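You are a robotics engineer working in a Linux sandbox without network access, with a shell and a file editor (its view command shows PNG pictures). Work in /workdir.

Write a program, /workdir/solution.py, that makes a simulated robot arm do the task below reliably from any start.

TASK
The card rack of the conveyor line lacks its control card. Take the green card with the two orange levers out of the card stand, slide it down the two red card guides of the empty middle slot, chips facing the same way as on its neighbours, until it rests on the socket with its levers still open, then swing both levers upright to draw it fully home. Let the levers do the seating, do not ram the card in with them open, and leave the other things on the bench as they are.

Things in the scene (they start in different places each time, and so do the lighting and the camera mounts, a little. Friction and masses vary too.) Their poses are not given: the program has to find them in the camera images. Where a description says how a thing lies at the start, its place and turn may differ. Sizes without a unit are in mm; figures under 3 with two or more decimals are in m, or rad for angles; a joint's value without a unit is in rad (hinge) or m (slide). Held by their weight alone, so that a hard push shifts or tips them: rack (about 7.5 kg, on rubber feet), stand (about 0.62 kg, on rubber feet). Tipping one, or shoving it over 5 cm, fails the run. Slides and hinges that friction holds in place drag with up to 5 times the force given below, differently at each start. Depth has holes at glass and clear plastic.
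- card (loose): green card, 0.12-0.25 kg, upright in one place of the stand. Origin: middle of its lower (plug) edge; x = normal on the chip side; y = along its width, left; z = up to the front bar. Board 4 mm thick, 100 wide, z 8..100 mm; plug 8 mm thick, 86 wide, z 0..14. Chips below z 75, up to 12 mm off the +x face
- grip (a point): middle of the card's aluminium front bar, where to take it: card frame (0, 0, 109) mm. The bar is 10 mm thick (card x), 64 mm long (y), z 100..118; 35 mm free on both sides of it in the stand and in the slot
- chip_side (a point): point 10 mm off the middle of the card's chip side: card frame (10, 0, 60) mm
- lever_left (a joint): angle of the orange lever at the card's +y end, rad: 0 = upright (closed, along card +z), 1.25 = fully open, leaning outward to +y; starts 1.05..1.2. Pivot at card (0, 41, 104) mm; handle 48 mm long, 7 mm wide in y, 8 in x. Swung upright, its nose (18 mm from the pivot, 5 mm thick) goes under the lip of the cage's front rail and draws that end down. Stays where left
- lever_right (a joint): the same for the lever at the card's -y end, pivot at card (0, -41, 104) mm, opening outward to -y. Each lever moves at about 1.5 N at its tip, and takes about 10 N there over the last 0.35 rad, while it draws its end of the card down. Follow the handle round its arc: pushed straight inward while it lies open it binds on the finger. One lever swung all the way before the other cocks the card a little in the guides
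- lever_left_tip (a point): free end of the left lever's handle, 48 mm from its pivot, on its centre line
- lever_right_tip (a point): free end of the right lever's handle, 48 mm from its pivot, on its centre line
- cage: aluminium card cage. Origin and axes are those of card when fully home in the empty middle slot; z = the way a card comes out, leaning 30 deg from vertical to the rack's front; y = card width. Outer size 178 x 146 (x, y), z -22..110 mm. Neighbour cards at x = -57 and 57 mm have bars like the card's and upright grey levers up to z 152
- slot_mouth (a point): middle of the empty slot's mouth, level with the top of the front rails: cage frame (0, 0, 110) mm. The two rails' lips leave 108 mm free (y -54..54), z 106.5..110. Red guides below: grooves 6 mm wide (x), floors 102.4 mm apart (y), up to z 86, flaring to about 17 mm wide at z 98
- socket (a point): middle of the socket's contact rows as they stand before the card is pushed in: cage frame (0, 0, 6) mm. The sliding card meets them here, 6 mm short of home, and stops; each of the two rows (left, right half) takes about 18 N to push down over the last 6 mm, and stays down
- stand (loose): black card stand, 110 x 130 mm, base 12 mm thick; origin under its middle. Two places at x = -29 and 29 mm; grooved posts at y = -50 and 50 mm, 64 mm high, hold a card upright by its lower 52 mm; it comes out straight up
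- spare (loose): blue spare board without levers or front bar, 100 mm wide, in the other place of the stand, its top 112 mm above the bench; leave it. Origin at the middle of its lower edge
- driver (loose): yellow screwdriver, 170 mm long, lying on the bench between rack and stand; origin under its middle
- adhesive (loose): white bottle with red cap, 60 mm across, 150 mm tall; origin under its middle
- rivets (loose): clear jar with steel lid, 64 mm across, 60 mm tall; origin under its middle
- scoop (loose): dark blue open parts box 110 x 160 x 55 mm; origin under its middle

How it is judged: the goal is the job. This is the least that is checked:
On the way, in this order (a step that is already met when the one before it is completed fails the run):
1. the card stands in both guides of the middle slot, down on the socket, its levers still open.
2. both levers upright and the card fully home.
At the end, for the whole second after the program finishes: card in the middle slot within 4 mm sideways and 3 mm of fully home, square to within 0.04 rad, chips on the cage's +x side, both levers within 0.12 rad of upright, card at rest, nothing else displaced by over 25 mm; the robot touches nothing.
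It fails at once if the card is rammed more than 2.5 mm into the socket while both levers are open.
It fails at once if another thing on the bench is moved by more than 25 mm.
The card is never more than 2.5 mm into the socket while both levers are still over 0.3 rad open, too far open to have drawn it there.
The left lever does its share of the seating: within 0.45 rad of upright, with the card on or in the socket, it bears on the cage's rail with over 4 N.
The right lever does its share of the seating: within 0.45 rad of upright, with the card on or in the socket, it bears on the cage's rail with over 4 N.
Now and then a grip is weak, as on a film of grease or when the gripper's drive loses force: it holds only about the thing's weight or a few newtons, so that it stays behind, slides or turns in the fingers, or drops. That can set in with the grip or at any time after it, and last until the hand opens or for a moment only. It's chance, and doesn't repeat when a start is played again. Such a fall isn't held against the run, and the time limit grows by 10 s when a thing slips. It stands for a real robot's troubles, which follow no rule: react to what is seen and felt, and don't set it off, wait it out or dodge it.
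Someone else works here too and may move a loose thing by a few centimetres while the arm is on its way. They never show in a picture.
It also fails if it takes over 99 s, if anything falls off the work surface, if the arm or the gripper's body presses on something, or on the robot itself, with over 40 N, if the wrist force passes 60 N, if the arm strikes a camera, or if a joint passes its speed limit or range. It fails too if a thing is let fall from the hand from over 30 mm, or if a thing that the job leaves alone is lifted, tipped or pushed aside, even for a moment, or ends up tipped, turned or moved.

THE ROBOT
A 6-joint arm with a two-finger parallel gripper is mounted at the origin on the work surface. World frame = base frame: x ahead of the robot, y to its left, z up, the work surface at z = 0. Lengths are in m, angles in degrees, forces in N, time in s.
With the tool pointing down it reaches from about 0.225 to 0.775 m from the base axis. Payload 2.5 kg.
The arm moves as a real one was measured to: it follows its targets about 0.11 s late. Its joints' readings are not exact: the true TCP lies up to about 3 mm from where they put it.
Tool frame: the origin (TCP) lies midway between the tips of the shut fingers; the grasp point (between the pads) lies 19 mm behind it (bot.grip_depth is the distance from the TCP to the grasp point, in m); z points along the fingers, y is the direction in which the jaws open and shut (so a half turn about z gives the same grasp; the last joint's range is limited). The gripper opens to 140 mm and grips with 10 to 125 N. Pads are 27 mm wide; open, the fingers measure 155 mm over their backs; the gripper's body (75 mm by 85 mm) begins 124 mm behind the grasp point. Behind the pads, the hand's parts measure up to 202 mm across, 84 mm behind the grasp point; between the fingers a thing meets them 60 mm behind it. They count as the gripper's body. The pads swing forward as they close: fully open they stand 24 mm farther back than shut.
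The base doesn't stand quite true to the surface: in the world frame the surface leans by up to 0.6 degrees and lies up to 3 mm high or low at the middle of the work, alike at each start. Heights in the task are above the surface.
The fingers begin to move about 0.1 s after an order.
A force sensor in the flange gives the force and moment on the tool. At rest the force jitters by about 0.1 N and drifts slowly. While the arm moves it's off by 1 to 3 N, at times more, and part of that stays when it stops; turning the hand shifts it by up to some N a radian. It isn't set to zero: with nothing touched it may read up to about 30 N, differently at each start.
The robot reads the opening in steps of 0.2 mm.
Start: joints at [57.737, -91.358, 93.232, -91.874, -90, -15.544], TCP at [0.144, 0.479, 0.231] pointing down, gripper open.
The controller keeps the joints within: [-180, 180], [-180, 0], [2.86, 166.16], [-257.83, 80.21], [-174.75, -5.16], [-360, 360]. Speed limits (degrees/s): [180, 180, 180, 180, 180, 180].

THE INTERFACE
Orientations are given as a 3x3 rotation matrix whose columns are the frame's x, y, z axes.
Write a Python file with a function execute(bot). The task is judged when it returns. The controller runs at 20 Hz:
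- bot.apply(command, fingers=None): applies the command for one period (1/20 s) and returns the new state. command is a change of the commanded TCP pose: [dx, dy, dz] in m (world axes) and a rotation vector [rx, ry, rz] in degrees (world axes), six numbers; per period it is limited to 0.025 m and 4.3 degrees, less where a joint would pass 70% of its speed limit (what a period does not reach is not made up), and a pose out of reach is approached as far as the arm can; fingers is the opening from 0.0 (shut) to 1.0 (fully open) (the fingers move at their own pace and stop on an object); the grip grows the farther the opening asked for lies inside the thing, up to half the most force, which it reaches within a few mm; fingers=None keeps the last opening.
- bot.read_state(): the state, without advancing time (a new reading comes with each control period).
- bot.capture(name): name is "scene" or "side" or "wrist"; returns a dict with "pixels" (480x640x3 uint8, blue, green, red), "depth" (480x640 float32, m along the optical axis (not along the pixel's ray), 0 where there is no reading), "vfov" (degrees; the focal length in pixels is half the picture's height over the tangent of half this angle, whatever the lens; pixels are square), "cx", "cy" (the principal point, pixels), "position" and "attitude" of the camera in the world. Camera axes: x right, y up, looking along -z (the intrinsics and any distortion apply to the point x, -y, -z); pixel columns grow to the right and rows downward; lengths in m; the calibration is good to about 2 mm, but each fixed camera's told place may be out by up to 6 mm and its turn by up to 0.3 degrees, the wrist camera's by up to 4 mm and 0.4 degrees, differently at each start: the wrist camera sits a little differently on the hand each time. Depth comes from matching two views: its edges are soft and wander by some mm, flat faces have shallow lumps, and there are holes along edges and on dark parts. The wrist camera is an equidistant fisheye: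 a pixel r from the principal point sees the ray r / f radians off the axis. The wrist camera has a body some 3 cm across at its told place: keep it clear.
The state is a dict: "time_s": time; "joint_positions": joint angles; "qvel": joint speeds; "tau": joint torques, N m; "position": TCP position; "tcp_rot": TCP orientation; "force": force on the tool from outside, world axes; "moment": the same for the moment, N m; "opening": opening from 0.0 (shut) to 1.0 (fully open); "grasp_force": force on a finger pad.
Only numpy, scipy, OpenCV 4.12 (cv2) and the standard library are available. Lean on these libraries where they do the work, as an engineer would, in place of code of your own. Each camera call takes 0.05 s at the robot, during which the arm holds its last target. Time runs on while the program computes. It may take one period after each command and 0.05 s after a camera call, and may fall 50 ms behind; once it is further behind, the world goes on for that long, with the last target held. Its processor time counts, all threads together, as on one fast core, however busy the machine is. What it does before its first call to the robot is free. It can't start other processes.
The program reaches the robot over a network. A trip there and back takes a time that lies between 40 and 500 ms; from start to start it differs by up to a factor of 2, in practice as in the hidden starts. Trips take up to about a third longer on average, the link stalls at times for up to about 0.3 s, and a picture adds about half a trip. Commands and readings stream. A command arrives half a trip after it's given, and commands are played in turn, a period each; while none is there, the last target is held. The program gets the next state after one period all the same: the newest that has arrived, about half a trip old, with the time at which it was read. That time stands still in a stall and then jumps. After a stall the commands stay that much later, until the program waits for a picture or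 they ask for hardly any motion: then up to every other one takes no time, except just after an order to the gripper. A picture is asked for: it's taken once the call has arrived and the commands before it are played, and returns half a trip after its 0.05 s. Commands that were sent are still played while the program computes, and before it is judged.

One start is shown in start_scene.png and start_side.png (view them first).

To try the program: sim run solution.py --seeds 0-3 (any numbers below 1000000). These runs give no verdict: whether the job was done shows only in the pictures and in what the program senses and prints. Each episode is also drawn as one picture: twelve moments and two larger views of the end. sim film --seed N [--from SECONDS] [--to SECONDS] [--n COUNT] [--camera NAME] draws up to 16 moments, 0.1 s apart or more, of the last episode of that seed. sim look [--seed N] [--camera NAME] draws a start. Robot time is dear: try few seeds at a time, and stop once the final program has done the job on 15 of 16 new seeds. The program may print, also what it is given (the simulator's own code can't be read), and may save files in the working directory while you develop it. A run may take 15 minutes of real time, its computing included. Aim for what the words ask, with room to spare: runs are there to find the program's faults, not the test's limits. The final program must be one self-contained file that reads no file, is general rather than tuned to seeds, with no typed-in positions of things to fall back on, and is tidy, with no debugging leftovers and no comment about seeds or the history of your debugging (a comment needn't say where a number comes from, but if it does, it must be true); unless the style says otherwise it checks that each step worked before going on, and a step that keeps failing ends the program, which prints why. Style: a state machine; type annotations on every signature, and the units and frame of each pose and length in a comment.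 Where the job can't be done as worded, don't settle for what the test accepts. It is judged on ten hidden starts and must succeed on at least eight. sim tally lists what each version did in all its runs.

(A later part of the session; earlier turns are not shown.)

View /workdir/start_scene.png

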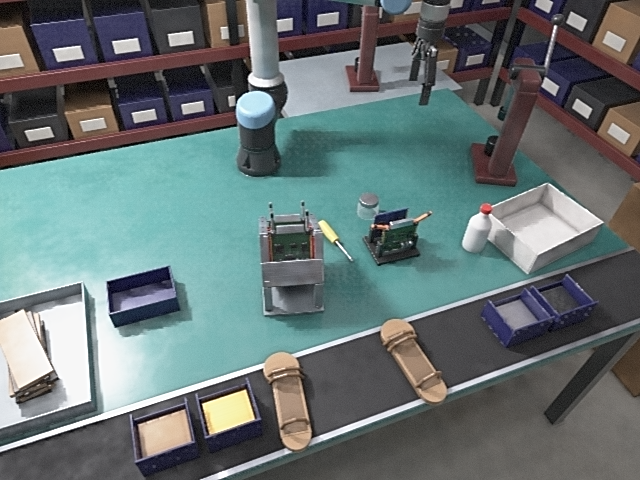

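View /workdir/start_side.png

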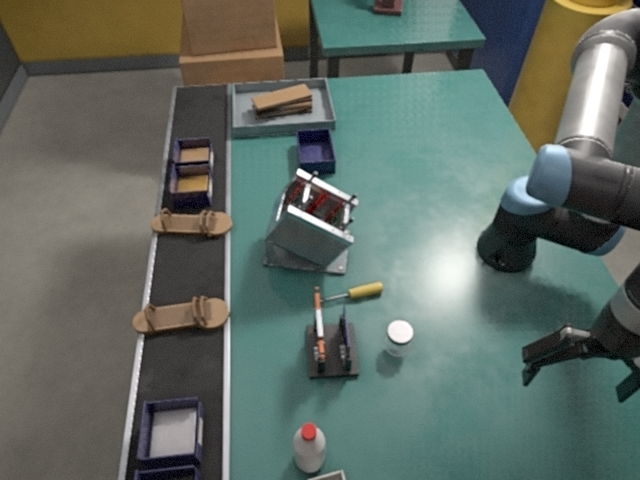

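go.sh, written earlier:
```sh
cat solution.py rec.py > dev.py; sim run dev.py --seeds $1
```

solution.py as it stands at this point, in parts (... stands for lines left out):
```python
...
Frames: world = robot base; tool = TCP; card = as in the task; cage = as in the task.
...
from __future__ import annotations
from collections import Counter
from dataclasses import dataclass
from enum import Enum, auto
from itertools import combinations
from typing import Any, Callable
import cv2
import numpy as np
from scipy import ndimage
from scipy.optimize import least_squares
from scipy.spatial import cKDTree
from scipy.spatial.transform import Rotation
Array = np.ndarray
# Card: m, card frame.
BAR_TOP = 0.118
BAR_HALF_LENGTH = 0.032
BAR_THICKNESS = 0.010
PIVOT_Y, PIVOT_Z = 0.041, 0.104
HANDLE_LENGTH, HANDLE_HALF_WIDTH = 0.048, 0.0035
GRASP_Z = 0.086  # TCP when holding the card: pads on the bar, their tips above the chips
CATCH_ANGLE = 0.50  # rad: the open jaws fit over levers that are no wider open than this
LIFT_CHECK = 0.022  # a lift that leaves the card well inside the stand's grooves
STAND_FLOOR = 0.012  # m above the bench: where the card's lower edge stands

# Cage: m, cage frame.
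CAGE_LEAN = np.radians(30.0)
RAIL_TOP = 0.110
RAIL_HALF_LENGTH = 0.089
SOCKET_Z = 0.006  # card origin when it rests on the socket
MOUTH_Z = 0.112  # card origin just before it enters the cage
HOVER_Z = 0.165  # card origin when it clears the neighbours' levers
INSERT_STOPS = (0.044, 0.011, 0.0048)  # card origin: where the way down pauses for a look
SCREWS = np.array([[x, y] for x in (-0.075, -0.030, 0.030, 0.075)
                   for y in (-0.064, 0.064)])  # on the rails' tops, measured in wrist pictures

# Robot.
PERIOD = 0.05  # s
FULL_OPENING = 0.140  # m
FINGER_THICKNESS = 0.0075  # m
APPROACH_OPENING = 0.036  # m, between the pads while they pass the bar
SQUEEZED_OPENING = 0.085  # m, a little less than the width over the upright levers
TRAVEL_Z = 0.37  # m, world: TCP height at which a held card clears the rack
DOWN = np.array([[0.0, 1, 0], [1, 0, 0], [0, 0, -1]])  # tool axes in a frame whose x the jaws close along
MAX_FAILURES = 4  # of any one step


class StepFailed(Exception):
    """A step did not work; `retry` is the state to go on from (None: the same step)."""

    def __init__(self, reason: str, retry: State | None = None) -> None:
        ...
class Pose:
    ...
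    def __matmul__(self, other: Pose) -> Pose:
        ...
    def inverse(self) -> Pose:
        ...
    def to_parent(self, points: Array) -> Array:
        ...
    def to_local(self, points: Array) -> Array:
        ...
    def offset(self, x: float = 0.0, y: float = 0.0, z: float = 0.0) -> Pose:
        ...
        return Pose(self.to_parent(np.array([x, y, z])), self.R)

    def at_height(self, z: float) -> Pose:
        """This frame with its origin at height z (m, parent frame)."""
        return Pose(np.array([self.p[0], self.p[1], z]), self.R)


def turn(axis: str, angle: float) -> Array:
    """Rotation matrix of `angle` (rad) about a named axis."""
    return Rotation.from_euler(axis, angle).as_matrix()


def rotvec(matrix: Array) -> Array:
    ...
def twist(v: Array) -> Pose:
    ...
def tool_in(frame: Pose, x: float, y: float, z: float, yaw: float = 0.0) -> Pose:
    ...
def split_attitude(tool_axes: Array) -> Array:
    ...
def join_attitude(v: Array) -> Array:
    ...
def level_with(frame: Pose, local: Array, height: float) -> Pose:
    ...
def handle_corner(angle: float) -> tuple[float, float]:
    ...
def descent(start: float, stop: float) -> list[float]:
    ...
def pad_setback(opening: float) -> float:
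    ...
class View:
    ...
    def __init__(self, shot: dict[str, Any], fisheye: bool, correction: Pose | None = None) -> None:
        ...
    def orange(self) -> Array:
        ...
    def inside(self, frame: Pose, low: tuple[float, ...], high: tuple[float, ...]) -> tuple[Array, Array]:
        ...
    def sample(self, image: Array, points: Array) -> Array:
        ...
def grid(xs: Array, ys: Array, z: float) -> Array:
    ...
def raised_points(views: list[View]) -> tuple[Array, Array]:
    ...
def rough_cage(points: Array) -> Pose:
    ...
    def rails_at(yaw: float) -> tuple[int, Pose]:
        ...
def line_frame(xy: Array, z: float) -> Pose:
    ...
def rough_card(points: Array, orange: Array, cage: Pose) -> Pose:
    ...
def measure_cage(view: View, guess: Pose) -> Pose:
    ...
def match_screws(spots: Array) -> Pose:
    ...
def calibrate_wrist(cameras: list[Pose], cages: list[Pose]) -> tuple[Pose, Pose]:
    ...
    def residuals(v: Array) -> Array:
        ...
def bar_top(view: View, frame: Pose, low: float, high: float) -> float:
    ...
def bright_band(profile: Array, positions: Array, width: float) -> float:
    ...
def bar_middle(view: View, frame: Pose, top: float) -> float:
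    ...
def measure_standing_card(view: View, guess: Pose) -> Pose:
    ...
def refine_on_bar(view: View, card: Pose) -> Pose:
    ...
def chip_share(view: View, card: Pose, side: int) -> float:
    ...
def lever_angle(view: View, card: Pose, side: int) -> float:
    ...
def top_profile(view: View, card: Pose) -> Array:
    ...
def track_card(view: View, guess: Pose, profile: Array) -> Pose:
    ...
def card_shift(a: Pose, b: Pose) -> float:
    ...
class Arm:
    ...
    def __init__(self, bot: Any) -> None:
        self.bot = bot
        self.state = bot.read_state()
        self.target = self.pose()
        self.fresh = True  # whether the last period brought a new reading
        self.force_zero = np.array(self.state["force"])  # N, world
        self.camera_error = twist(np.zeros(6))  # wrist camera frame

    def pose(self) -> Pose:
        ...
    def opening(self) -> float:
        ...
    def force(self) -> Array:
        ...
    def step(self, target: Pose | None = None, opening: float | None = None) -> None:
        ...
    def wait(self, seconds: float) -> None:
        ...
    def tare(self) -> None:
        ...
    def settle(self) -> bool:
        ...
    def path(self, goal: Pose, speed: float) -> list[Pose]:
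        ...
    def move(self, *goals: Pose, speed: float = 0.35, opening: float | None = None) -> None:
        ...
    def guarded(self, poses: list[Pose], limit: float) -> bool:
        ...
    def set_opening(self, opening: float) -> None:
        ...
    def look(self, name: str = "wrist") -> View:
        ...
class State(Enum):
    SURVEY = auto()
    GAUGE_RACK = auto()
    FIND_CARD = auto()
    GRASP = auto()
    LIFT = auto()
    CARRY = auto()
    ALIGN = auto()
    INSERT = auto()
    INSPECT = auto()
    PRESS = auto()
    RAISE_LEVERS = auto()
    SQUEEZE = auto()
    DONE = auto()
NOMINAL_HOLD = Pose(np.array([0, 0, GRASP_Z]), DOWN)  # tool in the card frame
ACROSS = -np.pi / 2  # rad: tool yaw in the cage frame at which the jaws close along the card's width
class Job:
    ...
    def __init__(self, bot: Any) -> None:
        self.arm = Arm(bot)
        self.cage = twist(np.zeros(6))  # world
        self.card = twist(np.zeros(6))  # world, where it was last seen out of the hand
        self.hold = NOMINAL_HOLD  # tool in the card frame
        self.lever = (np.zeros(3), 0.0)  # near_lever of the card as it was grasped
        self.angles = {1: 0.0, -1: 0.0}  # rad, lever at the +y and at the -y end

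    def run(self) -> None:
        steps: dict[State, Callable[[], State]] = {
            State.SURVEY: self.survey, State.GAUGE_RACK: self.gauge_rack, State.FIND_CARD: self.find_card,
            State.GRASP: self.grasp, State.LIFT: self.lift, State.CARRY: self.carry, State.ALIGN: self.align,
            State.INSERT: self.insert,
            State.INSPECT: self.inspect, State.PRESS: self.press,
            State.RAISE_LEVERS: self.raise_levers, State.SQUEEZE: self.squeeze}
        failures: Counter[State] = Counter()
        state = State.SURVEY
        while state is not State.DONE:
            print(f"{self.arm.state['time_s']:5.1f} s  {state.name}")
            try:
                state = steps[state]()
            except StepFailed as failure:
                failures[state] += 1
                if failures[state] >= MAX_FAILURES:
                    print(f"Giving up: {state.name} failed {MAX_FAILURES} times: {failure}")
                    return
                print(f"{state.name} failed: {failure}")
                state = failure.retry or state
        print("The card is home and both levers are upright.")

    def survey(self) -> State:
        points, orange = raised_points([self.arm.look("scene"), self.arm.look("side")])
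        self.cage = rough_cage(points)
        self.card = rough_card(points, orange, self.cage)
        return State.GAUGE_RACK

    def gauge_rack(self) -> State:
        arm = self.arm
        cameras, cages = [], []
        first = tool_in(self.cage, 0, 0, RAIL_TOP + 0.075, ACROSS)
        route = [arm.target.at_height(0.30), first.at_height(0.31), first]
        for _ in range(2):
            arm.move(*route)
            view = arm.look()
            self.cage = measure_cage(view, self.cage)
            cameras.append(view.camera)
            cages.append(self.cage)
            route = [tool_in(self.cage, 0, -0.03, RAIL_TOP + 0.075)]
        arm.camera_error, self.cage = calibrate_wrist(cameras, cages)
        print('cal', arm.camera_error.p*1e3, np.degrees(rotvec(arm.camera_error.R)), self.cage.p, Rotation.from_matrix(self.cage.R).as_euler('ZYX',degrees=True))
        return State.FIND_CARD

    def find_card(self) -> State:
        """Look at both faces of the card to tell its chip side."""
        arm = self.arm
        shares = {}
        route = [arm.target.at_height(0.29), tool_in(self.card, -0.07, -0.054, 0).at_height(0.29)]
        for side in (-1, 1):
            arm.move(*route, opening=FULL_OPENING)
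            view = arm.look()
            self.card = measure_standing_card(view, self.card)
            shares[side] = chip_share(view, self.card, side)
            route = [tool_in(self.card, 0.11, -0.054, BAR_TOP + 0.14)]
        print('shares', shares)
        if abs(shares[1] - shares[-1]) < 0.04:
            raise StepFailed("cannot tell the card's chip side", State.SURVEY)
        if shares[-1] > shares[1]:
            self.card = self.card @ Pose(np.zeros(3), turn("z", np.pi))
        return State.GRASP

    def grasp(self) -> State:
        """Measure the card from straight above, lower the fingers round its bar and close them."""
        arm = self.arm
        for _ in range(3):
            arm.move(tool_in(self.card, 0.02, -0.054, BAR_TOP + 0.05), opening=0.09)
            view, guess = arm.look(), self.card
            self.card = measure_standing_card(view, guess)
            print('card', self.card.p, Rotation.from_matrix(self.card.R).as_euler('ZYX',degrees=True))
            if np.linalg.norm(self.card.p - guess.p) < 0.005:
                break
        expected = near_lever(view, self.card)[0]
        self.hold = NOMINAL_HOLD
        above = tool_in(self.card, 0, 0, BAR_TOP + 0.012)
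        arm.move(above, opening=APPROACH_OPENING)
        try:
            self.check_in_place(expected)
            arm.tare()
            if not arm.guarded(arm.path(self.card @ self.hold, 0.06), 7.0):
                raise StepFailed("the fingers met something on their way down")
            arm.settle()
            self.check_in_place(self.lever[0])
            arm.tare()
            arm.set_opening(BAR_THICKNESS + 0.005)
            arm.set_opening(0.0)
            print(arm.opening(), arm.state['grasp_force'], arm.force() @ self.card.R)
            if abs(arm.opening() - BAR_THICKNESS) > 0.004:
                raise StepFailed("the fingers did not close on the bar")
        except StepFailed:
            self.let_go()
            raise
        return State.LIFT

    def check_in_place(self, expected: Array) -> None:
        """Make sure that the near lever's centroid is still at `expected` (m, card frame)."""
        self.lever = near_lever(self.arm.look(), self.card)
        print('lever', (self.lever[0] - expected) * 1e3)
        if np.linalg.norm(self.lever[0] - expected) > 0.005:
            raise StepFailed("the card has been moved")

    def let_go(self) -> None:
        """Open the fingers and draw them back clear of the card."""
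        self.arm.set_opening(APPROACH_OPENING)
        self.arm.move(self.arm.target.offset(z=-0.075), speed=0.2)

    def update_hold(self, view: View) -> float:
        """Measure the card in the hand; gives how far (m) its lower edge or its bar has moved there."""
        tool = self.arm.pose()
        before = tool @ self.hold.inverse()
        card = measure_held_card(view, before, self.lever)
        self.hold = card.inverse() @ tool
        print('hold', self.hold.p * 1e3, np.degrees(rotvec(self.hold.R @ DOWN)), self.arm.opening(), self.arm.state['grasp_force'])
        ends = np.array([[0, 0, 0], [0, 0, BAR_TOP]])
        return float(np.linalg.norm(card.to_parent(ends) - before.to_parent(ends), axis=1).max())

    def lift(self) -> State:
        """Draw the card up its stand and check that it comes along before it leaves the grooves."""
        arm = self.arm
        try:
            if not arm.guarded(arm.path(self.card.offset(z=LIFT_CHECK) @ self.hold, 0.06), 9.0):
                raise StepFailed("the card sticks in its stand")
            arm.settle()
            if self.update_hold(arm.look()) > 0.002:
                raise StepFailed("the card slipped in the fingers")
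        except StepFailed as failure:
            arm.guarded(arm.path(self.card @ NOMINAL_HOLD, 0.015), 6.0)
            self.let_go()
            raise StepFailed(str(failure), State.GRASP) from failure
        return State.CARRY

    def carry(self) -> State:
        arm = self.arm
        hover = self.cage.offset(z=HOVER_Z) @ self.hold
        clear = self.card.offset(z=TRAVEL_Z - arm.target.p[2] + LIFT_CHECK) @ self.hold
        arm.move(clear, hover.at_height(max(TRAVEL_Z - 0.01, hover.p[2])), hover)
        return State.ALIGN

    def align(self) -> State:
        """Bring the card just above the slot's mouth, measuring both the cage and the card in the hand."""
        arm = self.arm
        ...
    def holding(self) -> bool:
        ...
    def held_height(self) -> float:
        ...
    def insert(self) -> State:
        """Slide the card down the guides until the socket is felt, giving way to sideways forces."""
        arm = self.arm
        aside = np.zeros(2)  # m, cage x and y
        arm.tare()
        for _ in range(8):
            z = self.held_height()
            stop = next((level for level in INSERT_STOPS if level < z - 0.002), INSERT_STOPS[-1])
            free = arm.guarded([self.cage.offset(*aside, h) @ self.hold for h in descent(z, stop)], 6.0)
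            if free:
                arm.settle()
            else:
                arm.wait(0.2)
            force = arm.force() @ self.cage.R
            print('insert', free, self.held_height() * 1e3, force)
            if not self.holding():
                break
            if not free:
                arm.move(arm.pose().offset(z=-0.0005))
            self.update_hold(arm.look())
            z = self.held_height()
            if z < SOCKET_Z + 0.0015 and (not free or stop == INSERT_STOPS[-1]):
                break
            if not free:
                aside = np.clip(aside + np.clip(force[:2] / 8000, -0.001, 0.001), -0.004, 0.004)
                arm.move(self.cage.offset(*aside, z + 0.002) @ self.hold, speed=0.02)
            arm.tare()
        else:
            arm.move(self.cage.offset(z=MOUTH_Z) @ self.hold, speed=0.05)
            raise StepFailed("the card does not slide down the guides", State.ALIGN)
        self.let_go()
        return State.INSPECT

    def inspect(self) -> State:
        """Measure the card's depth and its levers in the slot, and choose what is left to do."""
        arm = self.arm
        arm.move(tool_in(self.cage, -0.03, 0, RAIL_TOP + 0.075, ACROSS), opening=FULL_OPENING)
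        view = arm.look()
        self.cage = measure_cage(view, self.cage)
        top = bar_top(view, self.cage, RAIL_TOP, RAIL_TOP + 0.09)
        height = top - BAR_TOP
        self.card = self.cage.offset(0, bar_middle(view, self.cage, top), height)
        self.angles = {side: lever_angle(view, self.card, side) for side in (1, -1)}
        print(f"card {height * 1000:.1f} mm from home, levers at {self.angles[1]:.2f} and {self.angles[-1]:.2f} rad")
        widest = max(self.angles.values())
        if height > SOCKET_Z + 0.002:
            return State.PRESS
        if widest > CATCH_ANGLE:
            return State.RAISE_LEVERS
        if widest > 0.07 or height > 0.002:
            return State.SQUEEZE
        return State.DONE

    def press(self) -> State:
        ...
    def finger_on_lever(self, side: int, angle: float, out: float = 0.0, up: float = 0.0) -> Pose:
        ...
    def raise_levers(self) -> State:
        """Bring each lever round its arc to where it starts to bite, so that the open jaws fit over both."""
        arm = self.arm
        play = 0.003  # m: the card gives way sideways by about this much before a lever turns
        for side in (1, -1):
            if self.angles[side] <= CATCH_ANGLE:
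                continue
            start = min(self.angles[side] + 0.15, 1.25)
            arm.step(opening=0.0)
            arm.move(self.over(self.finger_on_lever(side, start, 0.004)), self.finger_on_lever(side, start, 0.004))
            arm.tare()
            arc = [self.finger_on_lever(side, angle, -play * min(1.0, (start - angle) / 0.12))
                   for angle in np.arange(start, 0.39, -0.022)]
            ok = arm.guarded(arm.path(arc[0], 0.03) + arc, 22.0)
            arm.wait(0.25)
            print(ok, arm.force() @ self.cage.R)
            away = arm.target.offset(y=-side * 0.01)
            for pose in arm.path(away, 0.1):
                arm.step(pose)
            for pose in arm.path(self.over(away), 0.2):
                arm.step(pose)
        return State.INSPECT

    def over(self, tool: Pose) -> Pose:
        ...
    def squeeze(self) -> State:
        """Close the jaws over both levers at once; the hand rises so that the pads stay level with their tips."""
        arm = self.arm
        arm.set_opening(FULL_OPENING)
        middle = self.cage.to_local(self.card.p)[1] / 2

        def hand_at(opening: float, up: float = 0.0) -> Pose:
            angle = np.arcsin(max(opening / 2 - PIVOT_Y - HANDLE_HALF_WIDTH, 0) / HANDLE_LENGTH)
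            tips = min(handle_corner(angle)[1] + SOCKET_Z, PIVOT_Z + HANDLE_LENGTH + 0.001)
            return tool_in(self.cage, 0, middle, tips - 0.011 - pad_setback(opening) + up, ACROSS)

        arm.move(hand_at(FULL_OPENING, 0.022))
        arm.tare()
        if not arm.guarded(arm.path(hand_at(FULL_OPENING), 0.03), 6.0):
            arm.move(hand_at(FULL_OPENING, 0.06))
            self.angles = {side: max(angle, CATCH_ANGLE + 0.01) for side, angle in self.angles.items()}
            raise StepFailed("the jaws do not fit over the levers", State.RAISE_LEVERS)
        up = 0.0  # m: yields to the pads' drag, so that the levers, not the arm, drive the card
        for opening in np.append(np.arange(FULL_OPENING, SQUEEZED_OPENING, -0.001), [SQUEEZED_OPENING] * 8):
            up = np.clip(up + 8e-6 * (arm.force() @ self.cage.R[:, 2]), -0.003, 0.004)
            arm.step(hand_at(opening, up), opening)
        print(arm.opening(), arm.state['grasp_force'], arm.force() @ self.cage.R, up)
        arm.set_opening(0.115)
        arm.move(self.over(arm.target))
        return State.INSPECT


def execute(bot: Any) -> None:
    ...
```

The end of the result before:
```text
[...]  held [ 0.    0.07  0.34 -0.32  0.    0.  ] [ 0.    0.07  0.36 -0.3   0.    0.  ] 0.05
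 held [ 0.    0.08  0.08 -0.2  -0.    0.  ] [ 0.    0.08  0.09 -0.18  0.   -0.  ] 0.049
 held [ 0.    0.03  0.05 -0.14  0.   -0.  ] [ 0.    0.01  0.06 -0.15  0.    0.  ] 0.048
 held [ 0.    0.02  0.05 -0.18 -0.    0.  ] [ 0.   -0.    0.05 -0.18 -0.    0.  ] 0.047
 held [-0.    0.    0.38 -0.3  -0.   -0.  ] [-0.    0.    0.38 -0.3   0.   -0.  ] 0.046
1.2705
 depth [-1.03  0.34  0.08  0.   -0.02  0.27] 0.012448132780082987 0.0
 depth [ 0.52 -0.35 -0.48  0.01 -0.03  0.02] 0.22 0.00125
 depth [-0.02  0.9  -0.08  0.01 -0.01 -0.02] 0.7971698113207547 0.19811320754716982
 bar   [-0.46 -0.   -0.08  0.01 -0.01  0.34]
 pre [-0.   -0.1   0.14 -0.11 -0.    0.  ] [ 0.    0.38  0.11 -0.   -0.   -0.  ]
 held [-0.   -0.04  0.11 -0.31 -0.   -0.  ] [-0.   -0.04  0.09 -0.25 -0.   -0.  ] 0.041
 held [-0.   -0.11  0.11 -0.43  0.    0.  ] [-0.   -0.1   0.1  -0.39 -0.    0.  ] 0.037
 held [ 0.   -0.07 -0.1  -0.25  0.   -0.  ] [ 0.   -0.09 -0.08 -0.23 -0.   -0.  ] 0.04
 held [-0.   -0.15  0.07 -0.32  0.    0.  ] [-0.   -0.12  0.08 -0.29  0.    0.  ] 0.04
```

```bash
cd /workdir; cat > p4.py <<'E'
s=open('solution.py').read()
def rep(a,b):
    global s
    assert s.count(a)==1,a
    s=s.replace(a,b)
def between(a,b,new):
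    global s
    i=s.index(a); j=s.index(b,i); s=s[:i]+new+s[j:]
rep("HOVER_Z = 0.165","HOVER_Z = 0.172")
rep("self.lever = (np.zeros(3), 0.0)  # near_lever of the card as it was grasped","self.profile = np.zeros((0, 2))  # top_profile of the card as it was grasped")
between("    def survey(self)","    def find_card(",'''    def survey(self) -> State:
        """Find the rack and the card roughly with the fixed cameras."""
        points, orange = raised_points([self.arm.look("scene"), self.arm.look("side")])
        self.cage = rough_cage(points)
        self.card = rough_card(points, orange, self.cage)
        return State.GAUGE_RACK

    def gauge_rack(self) -> State:
        """Measure the cage with the hand turned two ways, which also shows how the wrist camera sits."""
        arm = self.arm
        arm.camera_error = IDENTITY
        cameras, cages = [], []
        first = tool_in(self.cage, 0, 0, LOOK_Z, ACROSS)
        route = [arm.target.at_height(0.30), first.at_height(0.31), first]
        for _ in range(2):
            arm.move(*route, opening=FULL_OPENING)
            view = arm.look()
            self.cage = measure_cage(view, self.cage)
            cameras.append(view.camera)
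            cages.append(self.cage)
            route = [tool_in(self.cage, 0, -0.03, LOOK_Z)]
        error, cage = calibrate_wrist(cameras, cages)
        print('cal', error.p*1e3, np.degrees(rotvec(error.R)), cage.p, Rotation.from_matrix(cage.R).as_euler('ZYX',degrees=True))
        if np.linalg.norm(error.p) > 0.007:
            raise StepFailed("the rack moved between two looks")
        arm.camera_error, self.cage = error, cage
        return State.FIND_CARD

''')
between("    def grasp(self)","    def carry(",'''    def grasp(self) -> State:
        """Measure the card from straight above, lower the fingers round its bar and close them."""
        arm = self.arm
        for _ in range(3):
            arm.move(tool_in(self.card, 0.02, -0.054, BAR_TOP + 0.05), opening=0.09)
            view, guess = arm.look(), self.card
            self.card = measure_standing_card(view, guess)
            if card_shift(self.card, guess) < 0.004:
                break
        else:
            raise StepFailed("the card keeps moving")
        self.card = refine_on_bar(view, self.card)
        print('card', self.card.p, Rotation.from_matrix(self.card.R).as_euler('ZYX',degrees=True))
        self.profile, self.hold = top_profile(view, self.card), NOMINAL_HOLD
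        arm.move(tool_in(self.card, 0, 0, BAR_TOP + 0.012), opening=APPROACH_OPENING)
        try:
            self.check_card_in_place()
            arm.tare()
            if not arm.guarded(arm.path(self.card @ self.hold, 0.06), 7.0):
                raise StepFailed("the fingers met something on their way down")
            arm.settle()
            self.check_card_in_place()
            arm.tare()
            arm.set_opening(BAR_THICKNESS + 0.005)
            arm.set_opening(0.0)
            print(arm.opening(), arm.state['grasp_force'], arm.force() @ self.card.R)
            if abs(arm.opening() - BAR_THICKNESS) > 0.004:
                raise StepFailed("the fingers did not close on the bar")
        except StepFailed:
            self.let_go()
            raise
        return State.LIFT

    def check_card_in_place(self) -> None:
        """Make sure that nobody has moved the card, and renew its profile from this nearer view."""
        view = self.arm.look()
        if card_shift(track_card(view, self.card, self.profile), self.card) > 0.003:
            raise StepFailed("the card has been moved")
        self.profile = top_profile(view, self.card)

    def let_go(self) -> None:
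        """Open the fingers and draw them back clear of the card."""
        self.arm.set_opening(APPROACH_OPENING)
        self.arm.move(self.arm.target.offset(z=-0.075), speed=0.2)

    def slipped(self, view: View) -> bool:
        """Whether the card has moved in the hand; if so, takes over its new place there."""
        tool = self.arm.pose()
        before = tool @ self.hold.inverse()
        card = track_card(view, before, self.profile)
        shift = card_shift(card, before)
        print('hold', round(shift*1e3,1), (card.inverse() @ tool).p * 1e3, np.degrees(rotvec((card.inverse() @ tool).R @ DOWN)), self.arm.opening(), self.arm.state['grasp_force'])
        if shift < 0.0016:
            return False
        print(f"the card has moved {shift * 1000:.1f} mm in the fingers")
        self.hold = card.inverse() @ tool
        return True

    def lift(self) -> State:
        """Draw the card up its stand and check that it comes along before it leaves the grooves."""
        arm = self.arm
        try:
            if not arm.guarded(arm.path(self.card.offset(z=LIFT_CHECK) @ self.hold, 0.06), 9.0):
                raise StepFailed("the card sticks in its stand")
            arm.settle()
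            if self.slipped(arm.look()):
                raise StepFailed("the card slipped in the fingers")
        except StepFailed as failure:
            arm.guarded(arm.path(self.card @ self.hold, 0.02), 6.0)
            self.let_go()
            raise StepFailed(str(failure), State.GRASP) from failure
        return State.CARRY

''')
rep("""            view = arm.look()
            self.update_hold(view)
""","""            if not self.holding():
                raise StepFailed("the card has dropped", State.INSPECT)
            view = arm.look()
            self.slipped(view)
""")
rep("            self.update_hold(arm.look())\n","            self.slipped(arm.look())\n")
s=s.replace("RAIL_TOP + 0.075","LOOK_Z").replace("twist(np.zeros(6))","IDENTITY")
rep("INSERT_STOPS = ","LOOK_Z = 0.185  # TCP while the wrist camera looks at the cage\nINSERT_STOPS = ")
rep("def turn(axis","IDENTITY = Pose(np.zeros(3), np.eye(3))\n\n\ndef turn(axis")
rep("""        if widest > CATCH_ANGLE:
            return""","""        if sum(handle_corner(angle)[0] for angle in self.angles.values()) > CATCH_WIDTH:
            return""")
between("CATCH_ANGLE = ","LIFT_CHECK","CATCH_WIDTH = 0.132  # the open jaws fit over levers whose tips span no more than this\n")
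rep("""            if self.angles[side] <= CATCH_ANGLE:""","""            if handle_corner(self.angles[side])[0] < CATCH_WIDTH / 2 - 0.002:""")
rep("np.arange(start, 0.39, -0.022)","np.arange(start, end, -0.022)")
rep("        for side in (1, -1):\n            if handle","        end = max(0.36 - 0.05 * self.raisings, 0.2)  # rad: the finger bends, the more so the stiffer the lever\n        self.raisings += 1\n        for side in (1, -1):\n            if handle")
rep("        self.angles = {1: 0.0","        self.raisings = 0  # how often the levers have been raised\n        self.angles = {1: 0.0")
rep("""        middle = self.cage.to_local(self.card.p)[1] / 2
""","""        lopsided = self.cage.to_local(self.card.p)[1] + sum(
            side * handle_corner(angle)[0] for side, angle in self.angles.items()) / 2  # m, cage y
""")
rep("            return tool_in(self.cage, 0, middle, tips","            middle = lopsided * np.clip((opening - 0.12) / (FULL_OPENING - 0.12), 0, 1)\n            return tool_in(self.cage, 0, middle, tips")
rep("max(angle, CATCH_ANGLE + 0.01)","max(angle, 0.5)")
rep("""        failures: Counter[State] = Counter()
""","""        visits: Counter[State] = Counter()
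""")
between("            try:\n                state = steps","        print(\"The card is home",'''            visits[state] += 1
            try:
                state = steps[state]()
            except StepFailed as failure:
                print(f"{state.name} failed: {failure}")
                reason, state = str(failure), failure.retry or state
            if visits[state] >= MAX_VISITS * (2 if state is State.INSPECT else 1):
                print(f"Giving up after {visits[state]} tries at {state.name}: {reason}")
                return
''')
rep("        state = State.SURVEY\n","        state, reason = State.SURVEY, \"the card does not get home\"\n")
rep("MAX_FAILURES = 4  # of any one step","MAX_VISITS = 5  # to any one step")
open('solution.py','w').write(s)
E
python3 p4.py; sh go.sh 6-9
```

```text
seed 6: ran (26.97 s, 0.36 s of it while the program computed)
  peaks (forces smoothed over 0.04 s; joint_speed as a share of its limit): {'wrist_N': 4.64, 'joint_speed': 0.42}
  printed:
      0.0 s  SURVEY
      0.0 s  GAUGE_RACK
    cal [-0.181  1.341  0.342] [ 0.072 -0.049 -0.007] [0.505 0.098 0.079] [ -3.575 -30.413  -0.785]
      6.7 s  FIND_CARD
    shares {-1: 0.0, 1: 0.16116248348745046}
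     10.9 s  GRASP
    card [ 0.564 -0.216  0.015] [ 0.794 -0.388 -0.573]
    0.0076359999999999996 63.987414836883545 [0.522 0.167 1.852]
     17.0 s  LIFT
    hold 0.1 [ 0.    -0.026 86.038] [ 0.105 -0.    -0.   ] 0.0076359999999999996 63.471994400024414
     18.2 s  CARRY
     23.1 s  ALIGN
    hold 0.5 [ 0.     0.116 85.841] [ 0.241 -0.     0.   ] 0.0076359999999999996 63.51045370101929
    cage moved [  0.155  -0.254 110.06 ] [-0.057 -0.029 -0.001]
    hold 0.7 [ 0.     0.206 85.872] [ 0.29 -0.    0.  ] 0.0076359999999999996 63.51803541183472
    ALIGN failed: the screws of the cage's rails are not in sight
     24.5 s  ALIGN
    hold 0.3 [-0.     0.013 86.002] [ 0.204 -0.     0.   ] 0.0076359999999999996 63.51803541183472
    ALIGN failed: the screws of the cage's rails are not in sight
     24.5 s  ALIGN
    hold 0.4 [-0.     0.063 85.927] [ 0.247 -0.    -0.   ] 0.0076359999999999996 63.51803541183472
    ALIGN failed: the screws of the cage's rails are not in sight
     24.5 s  ALIGN
    hold 0.5 [ 0.     0.166 86.048] [0.24 0.   0.  ] 0.0076359999999999996 63.51803541183472
    ALIGN failed: the screws of the cage's rails are not in sight
     24.5 s  ALIGN
    hold 0.4 [ 0.     0.076 85.963] [ 0.231 -0.     0.   ] 0.0076359999999999996 63.51803541183472
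    ALIGN failed: the screws of the cage's rails are not in sight
    Giving up after 5 tries at ALIGN: the screws of the cage's rails are not in sight
    key 1.2884
seed 7: ran (60.18 s, 0.2 s of it while the program computed)
  peaks (forces smoothed over 0.04 s; joint_speed as a share of its limit): {'wrist_N': 18.91, 'joint_speed': 0.46}
  printed:
      0.0 s  SURVEY
      0.0 s  GAUGE_RACK
    cal [1.837 1.202 0.33 ] [0.138 0.022 0.03 ] [ 0.5   -0.067  0.077] [ -8.541 -30.468  -0.946]
      7.2 s  FIND_CARD
    shares {-1: 0.0, 1: 0.13541666666666666}
     10.7 s  GRASP
    card [0.457 0.162 0.009] [ 8.165 -0.499 -0.631]
    0.007802000000000001 62.97410488128662 [0.324 0.296 3.215]
     16.4 s  LIFT
    hold 0.3 [ 0.     0.01  86.022] [ 0.201 -0.     0.   ] 0.007802000000000001 62.36238956451416
     17.5 s  CARRY
     20.9 s  ALIGN
    hold 0.3 [ 0.     0.008 86.078] [ 0.195  0.    -0.   ] 0.007802000000000001 62.394962310791016
    cage moved [  0.232  -0.212 110.006] [-0.022  0.018  0.003]
    hold 0.4 [-0.     0.082 85.883] [ 0.229 -0.     0.   ] 0.007802000000000001 62.40284085273743
    cage moved [  0.112   0.315 110.078] [-0.006 -0.069  0.01 ]
     23.5 s  INSERT
    insert True 43.5087385285383 [1.181 0.019 0.692]
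    hold 0.3 [ 0.    -0.003 85.989] [ 0.213 -0.    -0.   ] 0.007802000000000001 62.40205407142639
    insert True 10.535618496331555 [-0.232 -0.195  0.547]
    hold 0.7 [ 0.     0.143 85.938] [ 0.361  0.    -0.   ] 0.007802000000000001 62.41557955741882
    insert False 5.490968486559661 [-3.161  0.37  19.018]
    hold 0.4 [ 0.     0.019 85.86 ] [0.263 0.    0.   ] 0.007802000000000001 62.417306900024414
     36.6 s  INSPECT
    card 5.8 mm from home, levers at 1.10 and 1.07 rad
     38.9 s  RAISE_LEVERS
    True [-0.11   9.865 -2.055]
    True [  1.13  -12.716  -2.184]
     49.8 s  INSPECT
    card 5.9 mm from home, levers at 0.43 and 0.44 rad
     50.7 s  SQUEEZE
    0.085822 28.24852555990219 [ 2.278 -2.375 -9.005] -0.0008384775861408926
     57.8 s  INSPECT
    card 0.4 mm from home, levers at -0.02 and -0.01 rad
    The card is home and both levers are upright.
    key 1.2617
seed 8: stopped at 99.01 s: out of time (99.01 s, 0.05 s of it while the program computed)
  peaks (forces smoothed over 0.04 s; joint_speed as a share of its limit): {'wrist_N': 32.35, 'joint_speed': 0.41}; upsets: ['rack was moved 16 mm at 31.2 s']
  printed:
    Traceback (most recent call last):
      File "/workdir/dev.py", line 930, in execute
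        try: job.run()
             ~~~~~~~^^
      File "/workdir/dev.py", line 624, in run
        state = steps[state]()
      File "/workdir/dev.py", line 795, in insert
        arm.settle()
        ~~~~~~~~~~^^
      File "/workdir/dev.py", line 516, in settle
        self.step()
        ~~~~~~~~~^^
      File "/workdir/dev.py", line 493, in step
        self.state = self.bot.apply(command, None if opening is None else opening / FULL_OPENING)
                     ~~~~~~~~~~~~~~^^^^^^^^^^^^^^^^^^^^^^^^^^^^^^^^^^^^^^^^^^^^^^^^^^^^^^^^^^^^^^
      File "/workdir/dev.py", line 925, in apply
        r=bot.apply(c,f); s.log.append((np.array(c),f,r)); s.t=r['time_s']; return r
    Over: ended
    
    During handling of the above exception, another exception occurred:
    
    Traceback (most recent call last):
      File "/workdir/dev.py", line 933, in execute
        pickle.dump({'log':b.log,'shots':b.shots,'cage':(job.cage.p,job.cage.R),'err':(job.arm.camera_error.p,job.arm.camera_error.R)},open(f'/workdir/d/r_{key}.pk','wb'))
        ~~~~~~~~~~~^^^^^^^^^^^^^^^^^^^^^^^^^^^^^^^^^^^^^^^^^^^^^^^^^^^^^^^^^^^^^^^^^^^^^^^^^^^^^^^^^^^^^^^^^^^^^^^^^^^^^^^^^^^^^^^^^^^^^^^^^^^^^^^^^^^^^^^^^^^^^^^^^^^^^^^^
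    OSError: [Errno 27] File too large
      0.0 s  SURVEY
      0.0 s  GAUGE_RACK
    cal [2.055 2.183 0.577] [0.061 0.061 0.045] [0.488 0.23  0.076] [ 10.399 -30.452  -0.795]
      6.4 s  FIND_CARD
    shares {-1: 0.0, 1: 0.15727391874180865}
     11.2 s  GRASP
    card [ 0.57  -0.169  0.013] [-2.445 -0.629 -0.499]
    0.007802000000000001 63.11712026596069 [0.249 0.155 2.365]
     17.1 s  LIFT
    hold 0.5 [ 0.    -0.471 86.017] [ 0.083  0.    -0.   ] 0.007802000000000001 62.678890228271484
     18.2 s  CARRY
     22.7 s  ALIGN
    hold 0.5 [-0.    -0.402 86.018] [ 0.114 -0.     0.   ] 0.007802000000000001 62.6989209651947
    cage moved [  0.206  -0.151 110.226] [ 0.029 -0.106 -0.013]
    hold 0.1 [ 0.    -0.084 86.038] [0.092 0.    0.   ] 0.007802000000000001 62.70319104194641
    cage moved [ -0.033   0.175 109.97 ] [-0.015  0.008  0.062]
     24.6 s  INSERT
    insert True 43.85739987600882 [-0.134 -0.114  0.27 ]
    hold 0.2 [-0.    -0.079 86.124] [ 0.09  0.   -0.  ] 0.007802000000000001 62.69877791404724
    insert True 10.856494988780673 [-0.175  0.347  3.982]
    hold 0.5 [ 0.    -0.496 86.029] [ 0.015 -0.     0.   ] 0.007802000000000001 63.17475199699402
    insert False 9.508435598999181 [-3.639 -1.334 20.807]
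    hold 0.8 [-0.    -0.27  85.889] [-0.322 -0.     0.   ] 0.007802000000000001 63.76873970031738
    insert False 9.48821428987321 [-6.977 -1.283 25.024]
    hold 0.9 [ 0.    -0.21  86.024] [-0.453 -0.    -0.   ] 0.007802000000000001 63.67850303649902
    INSERT failed: the arm does not reach its goal
     39.4 s  INSERT
    insert False 9.395530269460144 [-12.219  -2.73   24.94 ]
    hold 1.2 [-0.    -0.288 86.05 ] [-0.59 -0.   -0.  ] 0.007802000000000001 63.808772563934326
    insert False 9.113219431879742 [-9.764 -1.419 28.063]
    hold 1.8 [-0.    -0.573 86.088] [-0.823 -0.    -0.   ] 0.007802000000000001 63.73101353645325
    the card has moved 1.8 mm in the fingers
    INSERT failed: the arm does not reach its goal
     45.6 s  INSERT
    insert False 9.07570448412709 [-14.179  -3.924  20.25 ]
    hold 2.2 [ 0.    -1.023 86.328] [-1.971 -0.     0.   ] 0.007802000000000001 63.84389877319336
    the card has moved 2.2 mm in the fingers
    insert False 9.213042377946671 [-4.441 -5.101 15.485]
    hold 0.3 [ 0.    -0.878 86.365] [-2.271 -0.    -0.   ] 0.007802000000000001 63.60881209373474
    insert False 8.906676276780509 [-5.989 -4.047 18.452]
    hold 0.8 [ 0.    -1.144 86.327] [-2.413 -0.     0.   ] 0.007802000000000001 63.489137291908264
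    INSERT failed: the arm does not reach its goal
     55.9 s  INSERT
    insert False 9.140296887718293 [-13.625  -6.635  15.121]
    hold 1.1 [-0.    -1.086 86.401] [-2.634 -0.     0.   ] 0.007802000000000001 63.885785937309265
    insert False 8.950969159823114 [-5.719 -4.307 16.699]
    hold 0.5 [ 0.    -0.835 86.32 ] [-2.431 -0.     0.   ] 0.007802000000000001 63.562451004981995
    insert False 8.899690727788812 [-5.495 -4.272 17.291]
    hold 0.4 [ 0.    -0.81  86.376] [-2.382 -0.    -0.   ] 0.007802000000000001 63.32567632198334
    insert False 8.793827713049195 [-4.798 -2.935 16.706]
    hold 0.4 [-0.    -0.863 86.46 ] [-2.361 -0.    -0.   ] 0.007802000000000001 63.53388576186262
    insert False 9.108330626688295 [-3.75  -0.486 13.284]
    hold 0.3 [ 0.    -0.835 86.426] [-2.188 -0.     0.   ] 0.007802000000000001 63.34993814682093
    insert False 9.424116142810803 [-2.647 -0.904  9.573]
    hold 0.4 [ 0.    -0.678 86.385] [-2.028 -0.     0.   ] 0.007802000000000001 64.11333915411888
    insert False 9.719050115006205 [-2.974 -0.545 10.084]
    hold 0.4 [-0.    -0.938 86.44 ] [-2.252 -0.     0.   ] 0.007802000000000001 64.39216101367492
    insert False 10.077115216375928 [-4.236 -0.431  9.908]
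    hold 0.3 [ 0.    -0.972 86.396] [-2.179 -0.     0.   ] 0.007802000000000001 65.10426799519337
    INSERT failed: the card does not slide down the guides
     83.4 s  ALIGN
    hold 0.3 [ 0.    -0.818 86.386] [-2.094 -0.     0.   ] 0.007802000000000001 63.30656290054321
    cage moved [-13.632  -0.295 117.908] [ 0.076 -0.009 -0.035]
    hold 0.3 [ 0.    -0.681 86.373] [-1.976 -0.     0.   ] 0.007802000000000001 63.31079363822937
    cage moved [ -0.122   0.167 110.024] [ 0.03   0.008 -0.013]
     84.6 s  INSERT
    insert False 81.481361472308 [-1.231 -0.227  2.803]
    hold 0.8 [ 0.    -0.379 86.381] [-2.205 -0.     0.   ] 0.007802000000000001 63.37472319602966
    insert False 61.19337310033836 [-0.318  5.31   1.906]
    hold 1.0 [ 0.    -1.114 86.475] [-2.571 -0.    -0.   ] 0.007802000000000001 63.350690603256226
    insert True 43.64177062157405 [-0.796 -0.164  2.505]
    hold 1.1 [ 0.    -1.129 86.367] [-2.641 -0.     0.   ] 0.007802000000000001 63.54208588600159
    key 1.2858
seed 9: ran (61.94 s, 0.22 s of it while the program computed)
  peaks (forces smoothed over 0.04 s; joint_speed as a share of its limit): {'wrist_N': 18.58, 'joint_speed': 0.44}
  printed:
      0.0 s  SURVEY
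      0.0 s  GAUGE_RACK
    cal [-0.473  0.999  0.256] [-0.151  0.063  0.018] [ 0.591 -0.133  0.08 ] [ 10.266 -30.358  -0.838]
      7.9 s  FIND_CARD
    shares {-1: 0.0, 1: 0.14522292993630573}
     11.9 s  GRASP
    card [0.661 0.094 0.013] [-0.459 -0.87  -0.407]
    0.0076359999999999996 63.880122900009155 [-0.088  0.049  2.266]
     17.9 s  LIFT
    hold 0.3 [-0.    -0.229 86.035] [ 0.084  0.    -0.   ] 0.0076359999999999996 63.47284555435181
     18.9 s  CARRY
     22.8 s  ALIGN
    hold 0.3 [ 0.     0.046 85.975] [ 0.149 -0.     0.   ] 0.0076359999999999996 63.478031158447266
    cage moved [  0.056   0.358 110.347] [0.043 0.097 0.015]
    hold 0.3 [ 0.     0.047 85.96 ] [ 0.184 -0.    -0.   ] 0.0076359999999999996 63.480952978134155
    cage moved [  0.168  -0.298 109.738] [ 0.046  0.012 -0.062]
     24.8 s  INSERT
    insert True 43.83036716744691 [0.029 0.034 0.695]
    hold 0.2 [ 0.     0.028 86.053] [ 0.142 -0.     0.   ] 0.0076359999999999996 63.47984075546265
    insert True 10.763915471375142 [ 0.547 -0.433 -0.767]
    hold 0.5 [ 0.     0.133 86.053] [ 0.224 -0.     0.   ] 0.0076359999999999996 63.47975134849548
    insert False 5.496988214348667 [-2.675  4.507 18.623]
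    hold 0.1 [ 0.     0.019 86.027] [ 0.064 -0.    -0.   ] 0.0076359999999999996 63.50570797920227
     37.9 s  INSPECT
    card 5.7 mm from home, levers at 1.09 and 1.02 rad
     40.2 s  RAISE_LEVERS
    True [0.185 9.352 0.653]
    True [  1.145 -11.82   -3.499]
     51.0 s  INSPECT
    card 5.8 mm from home, levers at 0.44 and 0.43 rad
     52.1 s  SQUEEZE
    0.085822 26.943030059337616 [  3.514  -4.638 -10.928] -0.0006994923942206505
     59.4 s  INSPECT
    card 0.3 mm from home, levers at -0.01 and -0.03 rad
    The card is home and both levers are upright.
    key 1.2576
seed 6 drawn, picture: /workdir/pics/film_15_6.png
seed 7 drawn, picture: /workdir/pics/film_15_7.png
seed 8 drawn, picture: /workdir/pics/film_15_8.png
seed 9 drawn, picture: /workdir/pics/film_15_9.png
4 run
```

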